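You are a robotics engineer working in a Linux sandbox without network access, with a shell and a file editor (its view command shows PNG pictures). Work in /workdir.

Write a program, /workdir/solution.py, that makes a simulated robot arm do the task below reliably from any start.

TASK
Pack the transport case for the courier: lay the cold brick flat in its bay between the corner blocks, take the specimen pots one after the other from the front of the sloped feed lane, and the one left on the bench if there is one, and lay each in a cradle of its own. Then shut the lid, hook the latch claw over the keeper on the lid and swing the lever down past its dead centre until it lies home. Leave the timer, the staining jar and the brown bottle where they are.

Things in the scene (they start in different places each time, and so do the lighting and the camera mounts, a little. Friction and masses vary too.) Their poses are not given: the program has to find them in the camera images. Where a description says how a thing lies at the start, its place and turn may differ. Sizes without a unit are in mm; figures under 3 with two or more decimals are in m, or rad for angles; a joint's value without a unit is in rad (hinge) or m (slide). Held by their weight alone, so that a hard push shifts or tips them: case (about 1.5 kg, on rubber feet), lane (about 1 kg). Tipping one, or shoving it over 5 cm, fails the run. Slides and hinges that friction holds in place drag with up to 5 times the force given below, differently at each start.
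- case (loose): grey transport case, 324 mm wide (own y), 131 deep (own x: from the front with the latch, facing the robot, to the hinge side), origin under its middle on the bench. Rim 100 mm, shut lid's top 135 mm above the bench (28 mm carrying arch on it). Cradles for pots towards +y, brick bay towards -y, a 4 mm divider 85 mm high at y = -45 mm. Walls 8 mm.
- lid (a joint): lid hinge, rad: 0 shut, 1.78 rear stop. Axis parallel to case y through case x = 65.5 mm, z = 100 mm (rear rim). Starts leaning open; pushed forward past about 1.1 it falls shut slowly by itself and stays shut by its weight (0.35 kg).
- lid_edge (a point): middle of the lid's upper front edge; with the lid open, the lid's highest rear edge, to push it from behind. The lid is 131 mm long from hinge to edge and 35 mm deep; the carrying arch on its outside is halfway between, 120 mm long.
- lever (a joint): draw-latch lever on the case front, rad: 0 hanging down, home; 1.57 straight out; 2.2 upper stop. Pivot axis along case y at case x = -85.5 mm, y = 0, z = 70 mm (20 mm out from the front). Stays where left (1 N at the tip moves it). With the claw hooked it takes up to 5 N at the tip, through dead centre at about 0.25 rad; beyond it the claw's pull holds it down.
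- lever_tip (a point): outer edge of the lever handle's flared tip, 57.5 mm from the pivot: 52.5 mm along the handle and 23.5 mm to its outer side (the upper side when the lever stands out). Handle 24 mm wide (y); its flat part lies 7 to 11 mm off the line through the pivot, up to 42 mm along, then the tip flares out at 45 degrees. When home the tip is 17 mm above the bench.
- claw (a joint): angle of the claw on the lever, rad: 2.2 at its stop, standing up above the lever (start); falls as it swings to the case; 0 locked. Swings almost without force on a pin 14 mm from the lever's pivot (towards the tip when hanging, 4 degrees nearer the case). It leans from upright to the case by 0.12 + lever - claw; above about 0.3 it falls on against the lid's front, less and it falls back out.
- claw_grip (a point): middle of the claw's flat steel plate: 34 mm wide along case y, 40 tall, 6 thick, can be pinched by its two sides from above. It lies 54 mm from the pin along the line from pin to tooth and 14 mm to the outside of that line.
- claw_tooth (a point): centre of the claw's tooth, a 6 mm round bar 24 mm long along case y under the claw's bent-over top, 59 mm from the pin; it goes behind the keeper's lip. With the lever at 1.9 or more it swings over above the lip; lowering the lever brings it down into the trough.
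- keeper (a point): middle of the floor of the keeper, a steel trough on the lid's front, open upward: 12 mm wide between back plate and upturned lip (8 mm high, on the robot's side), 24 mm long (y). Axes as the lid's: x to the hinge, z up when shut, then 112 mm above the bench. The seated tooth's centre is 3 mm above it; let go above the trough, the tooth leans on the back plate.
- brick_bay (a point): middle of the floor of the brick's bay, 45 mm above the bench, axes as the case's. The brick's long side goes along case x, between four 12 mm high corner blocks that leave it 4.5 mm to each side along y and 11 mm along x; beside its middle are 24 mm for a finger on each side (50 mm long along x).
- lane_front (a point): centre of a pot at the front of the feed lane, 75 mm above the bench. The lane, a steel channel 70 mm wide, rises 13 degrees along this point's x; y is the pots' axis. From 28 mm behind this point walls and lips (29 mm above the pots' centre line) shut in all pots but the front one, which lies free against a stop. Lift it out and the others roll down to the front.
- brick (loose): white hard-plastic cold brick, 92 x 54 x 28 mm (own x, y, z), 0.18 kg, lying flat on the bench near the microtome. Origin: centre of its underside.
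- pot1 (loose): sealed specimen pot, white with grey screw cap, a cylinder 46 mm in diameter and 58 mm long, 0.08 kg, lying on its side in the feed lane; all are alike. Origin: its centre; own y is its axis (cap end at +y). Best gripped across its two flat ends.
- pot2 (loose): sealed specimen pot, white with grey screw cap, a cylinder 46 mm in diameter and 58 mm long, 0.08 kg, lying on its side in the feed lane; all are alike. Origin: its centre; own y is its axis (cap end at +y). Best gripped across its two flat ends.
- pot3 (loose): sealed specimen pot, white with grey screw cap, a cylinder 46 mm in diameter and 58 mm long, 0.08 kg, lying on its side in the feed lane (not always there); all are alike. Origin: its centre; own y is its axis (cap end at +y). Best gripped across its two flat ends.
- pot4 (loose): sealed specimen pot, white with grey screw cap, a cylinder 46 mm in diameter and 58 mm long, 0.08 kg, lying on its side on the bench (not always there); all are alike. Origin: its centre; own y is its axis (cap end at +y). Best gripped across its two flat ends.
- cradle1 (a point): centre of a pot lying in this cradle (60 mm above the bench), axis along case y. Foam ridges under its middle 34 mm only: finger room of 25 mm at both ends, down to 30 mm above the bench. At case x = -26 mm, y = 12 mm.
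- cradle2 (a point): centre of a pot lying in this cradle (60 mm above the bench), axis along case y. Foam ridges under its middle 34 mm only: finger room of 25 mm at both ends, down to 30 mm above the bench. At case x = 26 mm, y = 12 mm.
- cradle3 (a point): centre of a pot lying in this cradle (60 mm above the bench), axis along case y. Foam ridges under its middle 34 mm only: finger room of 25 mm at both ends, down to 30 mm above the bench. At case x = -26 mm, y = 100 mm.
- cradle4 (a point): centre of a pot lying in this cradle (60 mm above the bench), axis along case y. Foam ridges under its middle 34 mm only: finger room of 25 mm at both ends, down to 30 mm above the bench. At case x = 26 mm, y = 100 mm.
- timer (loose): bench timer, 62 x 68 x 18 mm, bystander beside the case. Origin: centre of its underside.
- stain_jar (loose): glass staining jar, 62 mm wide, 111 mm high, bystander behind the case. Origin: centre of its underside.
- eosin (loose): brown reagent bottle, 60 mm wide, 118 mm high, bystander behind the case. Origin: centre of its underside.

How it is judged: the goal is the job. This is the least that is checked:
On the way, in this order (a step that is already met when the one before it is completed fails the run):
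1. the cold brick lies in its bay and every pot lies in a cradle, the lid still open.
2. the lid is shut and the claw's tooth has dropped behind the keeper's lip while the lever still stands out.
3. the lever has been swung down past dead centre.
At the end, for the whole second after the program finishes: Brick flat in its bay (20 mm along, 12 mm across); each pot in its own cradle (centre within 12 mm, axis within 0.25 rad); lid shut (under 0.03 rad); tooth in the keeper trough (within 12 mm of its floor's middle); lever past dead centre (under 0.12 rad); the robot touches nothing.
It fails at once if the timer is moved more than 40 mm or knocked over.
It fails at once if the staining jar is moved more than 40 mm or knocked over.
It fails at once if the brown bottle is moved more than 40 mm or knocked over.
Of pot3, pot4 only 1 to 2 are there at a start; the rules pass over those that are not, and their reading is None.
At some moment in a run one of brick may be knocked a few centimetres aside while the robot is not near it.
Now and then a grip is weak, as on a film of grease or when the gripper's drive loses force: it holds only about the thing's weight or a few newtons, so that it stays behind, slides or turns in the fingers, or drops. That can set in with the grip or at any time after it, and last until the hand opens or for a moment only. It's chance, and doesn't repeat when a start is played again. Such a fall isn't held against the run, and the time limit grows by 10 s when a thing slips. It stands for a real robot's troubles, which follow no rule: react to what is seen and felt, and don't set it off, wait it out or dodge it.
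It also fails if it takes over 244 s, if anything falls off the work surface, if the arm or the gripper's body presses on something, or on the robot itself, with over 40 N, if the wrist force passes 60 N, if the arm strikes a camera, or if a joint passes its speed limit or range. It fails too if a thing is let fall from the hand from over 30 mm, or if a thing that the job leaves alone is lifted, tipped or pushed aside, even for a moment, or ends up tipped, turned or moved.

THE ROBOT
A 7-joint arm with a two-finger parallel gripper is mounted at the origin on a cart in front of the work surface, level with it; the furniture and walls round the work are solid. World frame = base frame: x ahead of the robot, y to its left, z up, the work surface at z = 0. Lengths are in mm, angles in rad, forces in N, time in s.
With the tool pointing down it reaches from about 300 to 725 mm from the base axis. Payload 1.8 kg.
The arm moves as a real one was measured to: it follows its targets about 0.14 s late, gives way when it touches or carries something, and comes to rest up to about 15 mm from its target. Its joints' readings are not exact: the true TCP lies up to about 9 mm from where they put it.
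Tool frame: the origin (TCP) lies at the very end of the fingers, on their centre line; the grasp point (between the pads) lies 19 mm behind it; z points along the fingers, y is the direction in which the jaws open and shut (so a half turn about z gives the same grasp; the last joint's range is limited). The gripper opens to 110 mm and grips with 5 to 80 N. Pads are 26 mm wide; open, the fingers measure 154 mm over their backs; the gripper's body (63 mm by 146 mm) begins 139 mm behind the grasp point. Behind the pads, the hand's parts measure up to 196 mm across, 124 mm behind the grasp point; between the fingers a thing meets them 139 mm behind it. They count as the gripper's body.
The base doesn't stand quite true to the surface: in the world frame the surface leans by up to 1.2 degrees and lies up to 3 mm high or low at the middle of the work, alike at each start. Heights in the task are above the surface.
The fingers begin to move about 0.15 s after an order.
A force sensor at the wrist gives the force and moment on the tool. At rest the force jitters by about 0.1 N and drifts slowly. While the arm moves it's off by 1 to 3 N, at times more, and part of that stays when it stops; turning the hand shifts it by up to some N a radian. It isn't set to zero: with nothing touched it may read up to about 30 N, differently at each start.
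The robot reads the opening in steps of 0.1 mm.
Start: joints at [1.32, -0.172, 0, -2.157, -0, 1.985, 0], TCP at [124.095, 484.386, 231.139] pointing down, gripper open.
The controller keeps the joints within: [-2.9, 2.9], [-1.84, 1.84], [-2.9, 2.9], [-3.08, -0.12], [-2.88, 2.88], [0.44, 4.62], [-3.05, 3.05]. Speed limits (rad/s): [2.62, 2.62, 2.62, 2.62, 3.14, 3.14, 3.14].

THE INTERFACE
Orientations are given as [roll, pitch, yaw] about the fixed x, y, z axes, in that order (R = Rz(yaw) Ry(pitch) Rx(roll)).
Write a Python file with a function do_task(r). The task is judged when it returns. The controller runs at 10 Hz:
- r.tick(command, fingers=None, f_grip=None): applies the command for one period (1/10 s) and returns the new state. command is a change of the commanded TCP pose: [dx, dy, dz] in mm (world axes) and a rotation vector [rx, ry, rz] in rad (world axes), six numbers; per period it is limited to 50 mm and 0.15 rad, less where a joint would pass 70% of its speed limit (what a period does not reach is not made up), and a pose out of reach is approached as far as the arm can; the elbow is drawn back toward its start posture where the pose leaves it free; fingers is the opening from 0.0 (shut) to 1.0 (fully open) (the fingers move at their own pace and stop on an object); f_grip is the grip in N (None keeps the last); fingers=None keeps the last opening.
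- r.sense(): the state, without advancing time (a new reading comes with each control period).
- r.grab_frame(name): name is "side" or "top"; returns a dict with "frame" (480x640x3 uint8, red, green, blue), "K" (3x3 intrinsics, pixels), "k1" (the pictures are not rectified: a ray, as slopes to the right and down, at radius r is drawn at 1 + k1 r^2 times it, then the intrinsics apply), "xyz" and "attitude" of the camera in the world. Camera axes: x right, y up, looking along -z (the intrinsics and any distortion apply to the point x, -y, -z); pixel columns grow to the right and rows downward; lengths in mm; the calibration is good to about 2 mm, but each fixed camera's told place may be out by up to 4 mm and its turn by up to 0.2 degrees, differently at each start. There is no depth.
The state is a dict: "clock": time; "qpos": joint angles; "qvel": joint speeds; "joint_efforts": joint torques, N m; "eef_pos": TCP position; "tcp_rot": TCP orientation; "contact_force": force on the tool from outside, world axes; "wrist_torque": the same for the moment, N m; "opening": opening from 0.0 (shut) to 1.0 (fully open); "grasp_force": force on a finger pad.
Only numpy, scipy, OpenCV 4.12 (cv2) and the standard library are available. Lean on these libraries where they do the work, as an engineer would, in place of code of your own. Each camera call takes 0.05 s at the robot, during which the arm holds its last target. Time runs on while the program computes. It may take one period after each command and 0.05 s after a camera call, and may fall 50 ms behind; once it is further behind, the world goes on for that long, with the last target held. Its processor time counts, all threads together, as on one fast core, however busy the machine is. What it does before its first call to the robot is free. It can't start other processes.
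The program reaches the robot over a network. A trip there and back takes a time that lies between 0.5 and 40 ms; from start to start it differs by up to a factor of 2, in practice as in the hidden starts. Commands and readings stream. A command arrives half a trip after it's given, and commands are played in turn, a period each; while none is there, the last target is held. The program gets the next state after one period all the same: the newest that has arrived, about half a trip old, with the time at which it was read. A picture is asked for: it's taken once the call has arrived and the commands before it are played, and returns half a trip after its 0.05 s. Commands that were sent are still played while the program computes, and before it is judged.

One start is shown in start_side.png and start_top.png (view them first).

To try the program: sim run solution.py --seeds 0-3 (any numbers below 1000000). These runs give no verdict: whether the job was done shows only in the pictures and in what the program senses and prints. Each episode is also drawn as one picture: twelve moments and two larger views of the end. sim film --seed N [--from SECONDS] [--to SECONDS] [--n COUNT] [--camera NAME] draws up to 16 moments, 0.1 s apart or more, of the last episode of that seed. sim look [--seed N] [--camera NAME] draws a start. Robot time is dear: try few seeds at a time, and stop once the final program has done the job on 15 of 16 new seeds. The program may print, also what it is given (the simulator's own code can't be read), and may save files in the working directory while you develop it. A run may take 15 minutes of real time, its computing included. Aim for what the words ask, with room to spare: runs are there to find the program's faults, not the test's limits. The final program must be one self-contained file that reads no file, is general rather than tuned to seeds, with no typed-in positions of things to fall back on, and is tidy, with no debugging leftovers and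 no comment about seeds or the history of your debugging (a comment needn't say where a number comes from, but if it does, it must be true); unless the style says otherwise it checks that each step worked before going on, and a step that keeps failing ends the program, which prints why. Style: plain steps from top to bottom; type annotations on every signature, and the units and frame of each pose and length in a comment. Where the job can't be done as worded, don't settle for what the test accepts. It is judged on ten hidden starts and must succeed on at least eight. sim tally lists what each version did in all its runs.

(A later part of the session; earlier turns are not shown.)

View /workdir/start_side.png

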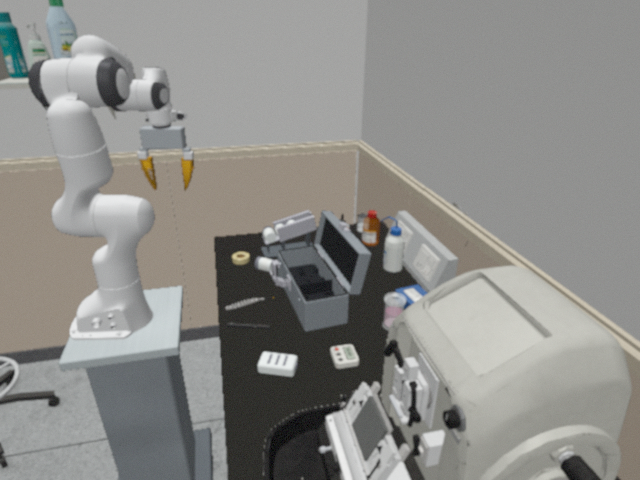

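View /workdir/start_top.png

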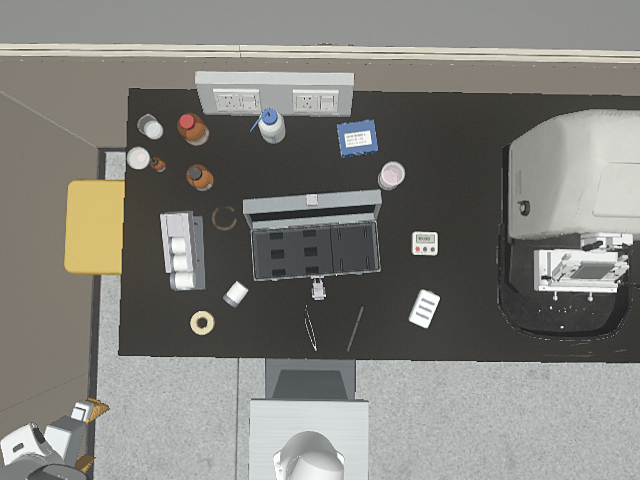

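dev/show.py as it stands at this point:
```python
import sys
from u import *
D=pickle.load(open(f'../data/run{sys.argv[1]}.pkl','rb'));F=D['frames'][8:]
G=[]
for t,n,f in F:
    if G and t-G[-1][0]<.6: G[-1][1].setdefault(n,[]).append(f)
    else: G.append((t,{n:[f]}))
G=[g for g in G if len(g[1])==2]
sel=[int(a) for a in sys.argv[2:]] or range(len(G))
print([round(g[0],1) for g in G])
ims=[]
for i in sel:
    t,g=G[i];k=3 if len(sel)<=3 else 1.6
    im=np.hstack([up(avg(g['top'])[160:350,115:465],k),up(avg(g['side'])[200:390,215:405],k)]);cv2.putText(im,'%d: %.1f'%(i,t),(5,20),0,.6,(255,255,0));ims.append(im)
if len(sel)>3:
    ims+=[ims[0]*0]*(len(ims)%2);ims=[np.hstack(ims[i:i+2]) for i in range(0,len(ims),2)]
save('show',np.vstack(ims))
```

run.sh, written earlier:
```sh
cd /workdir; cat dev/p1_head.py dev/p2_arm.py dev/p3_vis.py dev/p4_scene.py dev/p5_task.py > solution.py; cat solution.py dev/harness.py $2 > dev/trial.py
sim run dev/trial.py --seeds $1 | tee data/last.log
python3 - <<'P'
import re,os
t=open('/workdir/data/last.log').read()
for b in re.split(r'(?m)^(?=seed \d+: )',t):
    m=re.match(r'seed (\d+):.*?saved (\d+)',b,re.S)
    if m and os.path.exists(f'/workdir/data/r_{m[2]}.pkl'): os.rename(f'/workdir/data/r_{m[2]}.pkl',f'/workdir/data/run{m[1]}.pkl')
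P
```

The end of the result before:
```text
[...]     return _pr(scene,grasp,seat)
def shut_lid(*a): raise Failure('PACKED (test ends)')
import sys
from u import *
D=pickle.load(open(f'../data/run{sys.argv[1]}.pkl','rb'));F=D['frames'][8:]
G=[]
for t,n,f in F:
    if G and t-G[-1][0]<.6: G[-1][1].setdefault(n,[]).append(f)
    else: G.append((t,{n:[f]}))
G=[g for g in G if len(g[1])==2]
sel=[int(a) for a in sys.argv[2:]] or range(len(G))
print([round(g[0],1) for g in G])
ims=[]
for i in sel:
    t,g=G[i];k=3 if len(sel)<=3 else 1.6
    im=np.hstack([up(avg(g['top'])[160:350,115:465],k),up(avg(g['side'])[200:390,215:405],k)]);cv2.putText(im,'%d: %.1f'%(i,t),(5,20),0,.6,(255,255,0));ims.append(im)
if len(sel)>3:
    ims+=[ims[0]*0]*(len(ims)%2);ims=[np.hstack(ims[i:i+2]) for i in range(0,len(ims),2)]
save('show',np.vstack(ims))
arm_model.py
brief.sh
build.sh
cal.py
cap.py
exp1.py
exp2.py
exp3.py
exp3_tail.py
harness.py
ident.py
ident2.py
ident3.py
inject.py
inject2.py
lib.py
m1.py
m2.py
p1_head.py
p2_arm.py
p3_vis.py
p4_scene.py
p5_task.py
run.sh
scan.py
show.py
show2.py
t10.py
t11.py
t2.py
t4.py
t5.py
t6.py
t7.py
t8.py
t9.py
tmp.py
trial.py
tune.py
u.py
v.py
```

```bash
cd /workdir && cat > dev/inject3.py <<'E'
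_pr=plan_release;_N={'b':0}
def plan_release(scene,grasp,seat):
    if grasp.shape is BRICK and _N['b']==0:
        _N['b']=1
        v=int(abs(scene.case[0,3])*10)%2
        print('#### misplace brick',v)
        return scene.case@(hand((0,-91,69)) if v else hand((0,-101,69),0.2))
    return _pr(scene,grasp,seat)
_it=interpret
def interpret(views,before):
    s=_it(views,before); l=np.linalg.inv(s.case)@s.brick
    print('brick',l[:3,3].round(1),Rotation.from_matrix(l[:3,:3]).as_rotvec().round(2),in_bay(s.case,s.brick)); return s
_dr=drag
def drag(*a): print('drag'); _dr(*a)
def lane_grasp(scene): raise Failure('BRICK OK (test ends)')
E
bash dev/run.sh 10-12 dev/inject3.py; bash dev/run.sh 9-9 dev/inject.py
```

```text
seed 10: ran (51.53 s, 2.1 s of it while the program computed)
  peaks (forces smoothed over 0.04 s; joint_speed as a share of its limit): {'wrist_N': 6.98, 'joint_speed': 0.44}
  printed:
    brick [-103.7 -345.1   13.5] [ 0.    0.   -0.15] False
    #### misplace brick 0
    brick [  -0.3 -100.8   68.1] [0.04 0.01 0.19] False
    drag
    brick [  2.5 -99.6  67.9] [0.04 0.02 0.19] False
    drag
    brick [  0.9 -96.3  58.8] [-0. -0. -0.] True
    Stopped after 50 s: BRICK OK (test ends).
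    saved 482774
seed 11: ran (88.09 s, 3.14 s of it while the program computed)
  peaks (forces smoothed over 0.04 s; joint_speed as a share of its limit): {'wrist_N': 12.16, 'joint_speed': 0.49}
  printed:
    brick [ -99.  -366.3   13.4] [-0.   0.   0.3] False
    #### misplace brick 1
    brick [-10.3 -80.4  65. ] [ 0.34 -0.   -0.  ] False
    drag
    brick [ -7.  -82.4  64.4] [ 0.33  0.   -0.  ] False
    drag
    brick [ -4.6 -83.6  63.5] [ 0.4  -0.01  0.  ] False
    At 54 s the fingers were stopped on the way in; looking again.
    brick [ -4.3 -81.5  64.6] [ 0.33 -0.01  0.01] False
    drag
    brick [ -3.3 -82.8  64. ] [ 0.35  0.02 -0.  ] False
    drag
    brick [ -2.5 -83.3  63.7] [ 0.38  0.01 -0.  ] False
    brick [  -2.2 -102.9   58.8] [0.   0.   0.01] True
    Stopped after 86 s: BRICK OK (test ends).
    saved 472695
seed 12: ran (40.53 s, 1.65 s of it while the program computed)
  peaks (forces smoothed over 0.04 s; joint_speed as a share of its limit): {'wrist_N': 6.98, 'joint_speed': 0.46}
  printed:
    brick [ -83.5 -326.7   13.5] [-0.   -0.    0.06] False
    #### misplace brick 1
    brick [ -1.6 -93.   67. ] [ 0.05 -0.02  0.  ] False
    drag
    brick [  0.6 -98.2  59. ] [ 0. -0. -0.] True
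    Stopped after 39 s: BRICK OK (test ends).
    saved 476522
seed 10 drawn, picture: /workdir/pics/film_79_10.png
seed 11 drawn, picture: /workdir/pics/film_79_11.png
seed 12 drawn, picture: /workdir/pics/film_79_12.png
3 run
seed 9: ran (139.14 s, 7.35 s of it while the program computed)
  peaks (forces smoothed over 0.04 s; joint_speed as a share of its limit): {'wrist_N': 9.65, 'joint_speed': 0.45}
  printed:
    #### DROP 26.6 [ 572. -138.  111.]
    #### DROP 91.9 [529. -21. 177.]
    At 93 s the thing slipped out of the fingers; looking again.
    At 102 s the fingers did not shut on the thing as planned; looking again.
    #### DROP 113.5 [510. -28. 171.]
    At 114 s the thing slipped out of the fingers; looking again.
    Stopped after 137 s: there is no room to grasp the thing at [582.  74.  60.] mm.
    saved 464594
seed 9 drawn, picture: /workdir/pics/film_80_9.png
1 run
```

```bash
cd /workdir/dev && python3 show.py 9 && cat lib.py | head -40
```

View /workdir/pics/show.png

```text
[15.6, 30.8, 48.0, 64.5, 82.1, 94.6, 104.0, 116.5, 126.7, 136.8]
import sys,pickle;sys.path.insert(0,'/workdir')
from solution import *
from u import save,up,plot
np.set_printoptions(suppress=True,precision=2,linewidth=190)
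def looks(seed):
    D=pickle.load(open(f'/workdir/data/run{seed}.pkl','rb'));G=[]
    for t,n,f in D['frames'][8:]:
        if G and t-G[-1][0]<.6: G[-1][1].setdefault(n,[]).append(f)
        else: G.append((t,{n:[f]}))
    return D,[(t,[View(g[n],c) for n,c in zip(CAMERAS,D['cameras'])]) for t,g in G if len(g)==2]
def rect(v,T,P,gridstep=40):
    im=cv2.remap(v.rgb*255,v.project(put(T,P)).astype(np.float32),None,cv2.INTER_CUBIC);im[::gridstep,::4]=im[::4,::gridstep]=(255,0,0);return im
```

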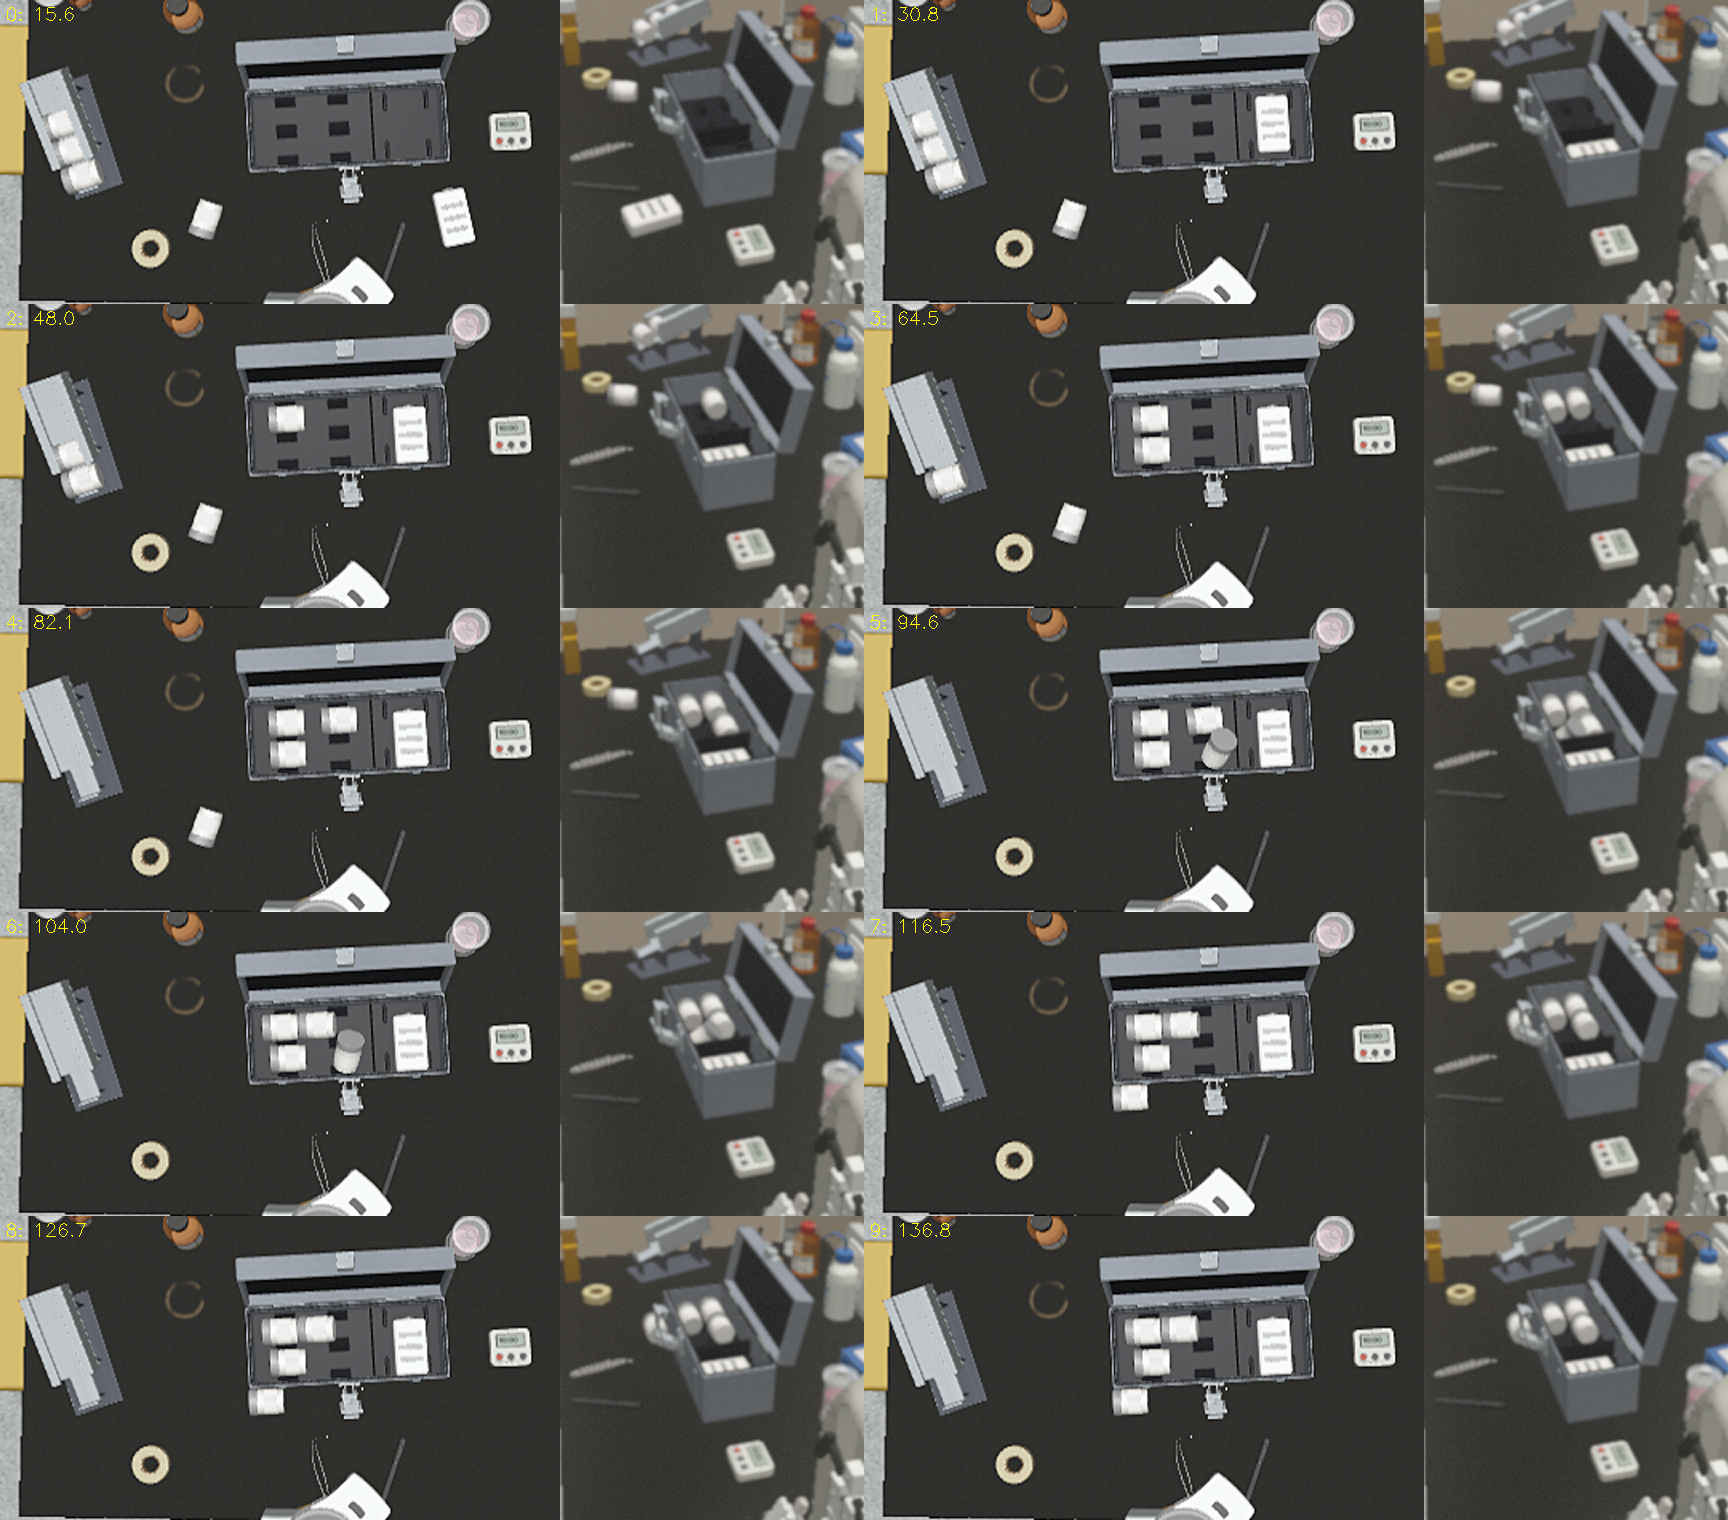

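```bash
cd /workdir/dev && cat harness.py; cat > tmp.py <<'E'
from lib import *
D,L=looks(9)
s=None
for t,v in L:
    s=interpret(v,s)
    print(round(t,1))
    for p in s.pots:
        l=np.linalg.inv(s.case)@p; print('   ',l[:3,3],l[:3,1],cradle_of(s.case,p))
print(D.keys())
pickle.dump(s.case,open('/tmp/case.pkl','wb'))
E
python3 tmp.py
```

```text

import pickle as _pk
np.set_printoptions(suppress=True,linewidth=200)
_task=do_task; _cal=calibrate
_D={'ticks':[],'frames':[]}
def calibrate(arm):
    c=_cal(arm);_D['cameras']=c;_D['errors']=arm.joint_errors;return c
class _R:
    def __init__(s,r): s.r=r
    def sense(s): return s.r.sense()
    def tick(s,c,f=None,g=None):
        st=s.r.tick(c,f,g);_D['ticks'].append((st,f));return st
    def grab_frame(s,n):
        f=s.r.grab_frame(n);_D['frames'].append((s.r.sense()['clock'],n,f));return f
def do_task(r):
    try: _task(_R(r))
    finally:
        tag='%d'%(_D['frames'][0][2]['xyz'][0]*1000);_pk.dump(_D,open(f'data/r_{tag}.pkl','wb'));print('saved',tag)
15.6
    [-140.66  245.05   23.12] [-0.93  0.37 -0.  ] None
30.8
    [-140.71  244.95   23.13] [-0.93  0.37 -0.  ] None
48.0
    [-140.82  244.93   23.12] [-0.93  0.37 -0.  ] None
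    [26.59 98.33 60.13] [ 0.02  1.   -0.  ] 0
64.5
    [-140.71  245.01   23.13] [-0.93  0.37 -0.  ] None
    [-25.47  98.24  60.07] [0.02 1.   0.  ] 1
    [26.62 98.36 60.12] [ 0.01  1.   -0.  ] 0
82.1
    [-140.76  245.     23.13] [-0.93  0.37 -0.  ] None
    [26.75 11.3  59.99] [0.01 1.   0.  ] 2
    [-25.55  98.22  60.06] [0.02 1.   0.  ] 1
    [26.61 98.34 60.06] [ 0.01  1.   -0.  ] 0
94.6
    [-25.51  98.25  60.07] [0.02 1.   0.  ] 1
    [26.62 98.33 60.03] [0.02 1.   0.  ] 0
    [26.04  8.87 60.09] [-0.05  1.   -0.  ] 2
    [-28.91   0.88  66.01] [-0.11 -0.18  0.98] None
104.0
    [-25.5   98.23  60.03] [0.02 1.   0.  ] 1
    [-19.68  -1.35  65.44] [ 0.76 -0.18  0.63] None
    [ 26.67 109.06  60.17] [0.02 1.   0.03] None
    [15.56 42.84 59.51] [-0.92 -0.03 -0.39] None
116.5
    [-89.16 139.56  23.04] [-0.  1.  0.] None
    [-25.68  98.2   60.06] [0.02 1.   0.  ] 1
    [ 26.5  108.99  60.24] [0.01 1.   0.02] 0
    [26.62 33.49 60.23] [-0.04 -0.98  0.18] None
126.7
    [-89.17 139.56  23.05] [-0.  1.  0.] None
    [-25.68  98.19  60.07] [0.02 1.   0.  ] 1
    [ 26.33 109.43  60.56] [0.01 1.   0.01] None
    [26.59 33.9  60.88] [-0.05 -0.97  0.23] None
136.8
    [-89.12 139.54  23.05] [-0.  1.  0.] None
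    [-25.63  98.17  60.06] [0.02 1.   0.  ] 1
    [ 26.85 111.43  59.82] [0.02 1.   0.05] None
    [26.83 36.35 58.85] [-0.03 -1.    0.09] None
dict_keys(['ticks', 'frames', 'cameras', 'errors'])
```

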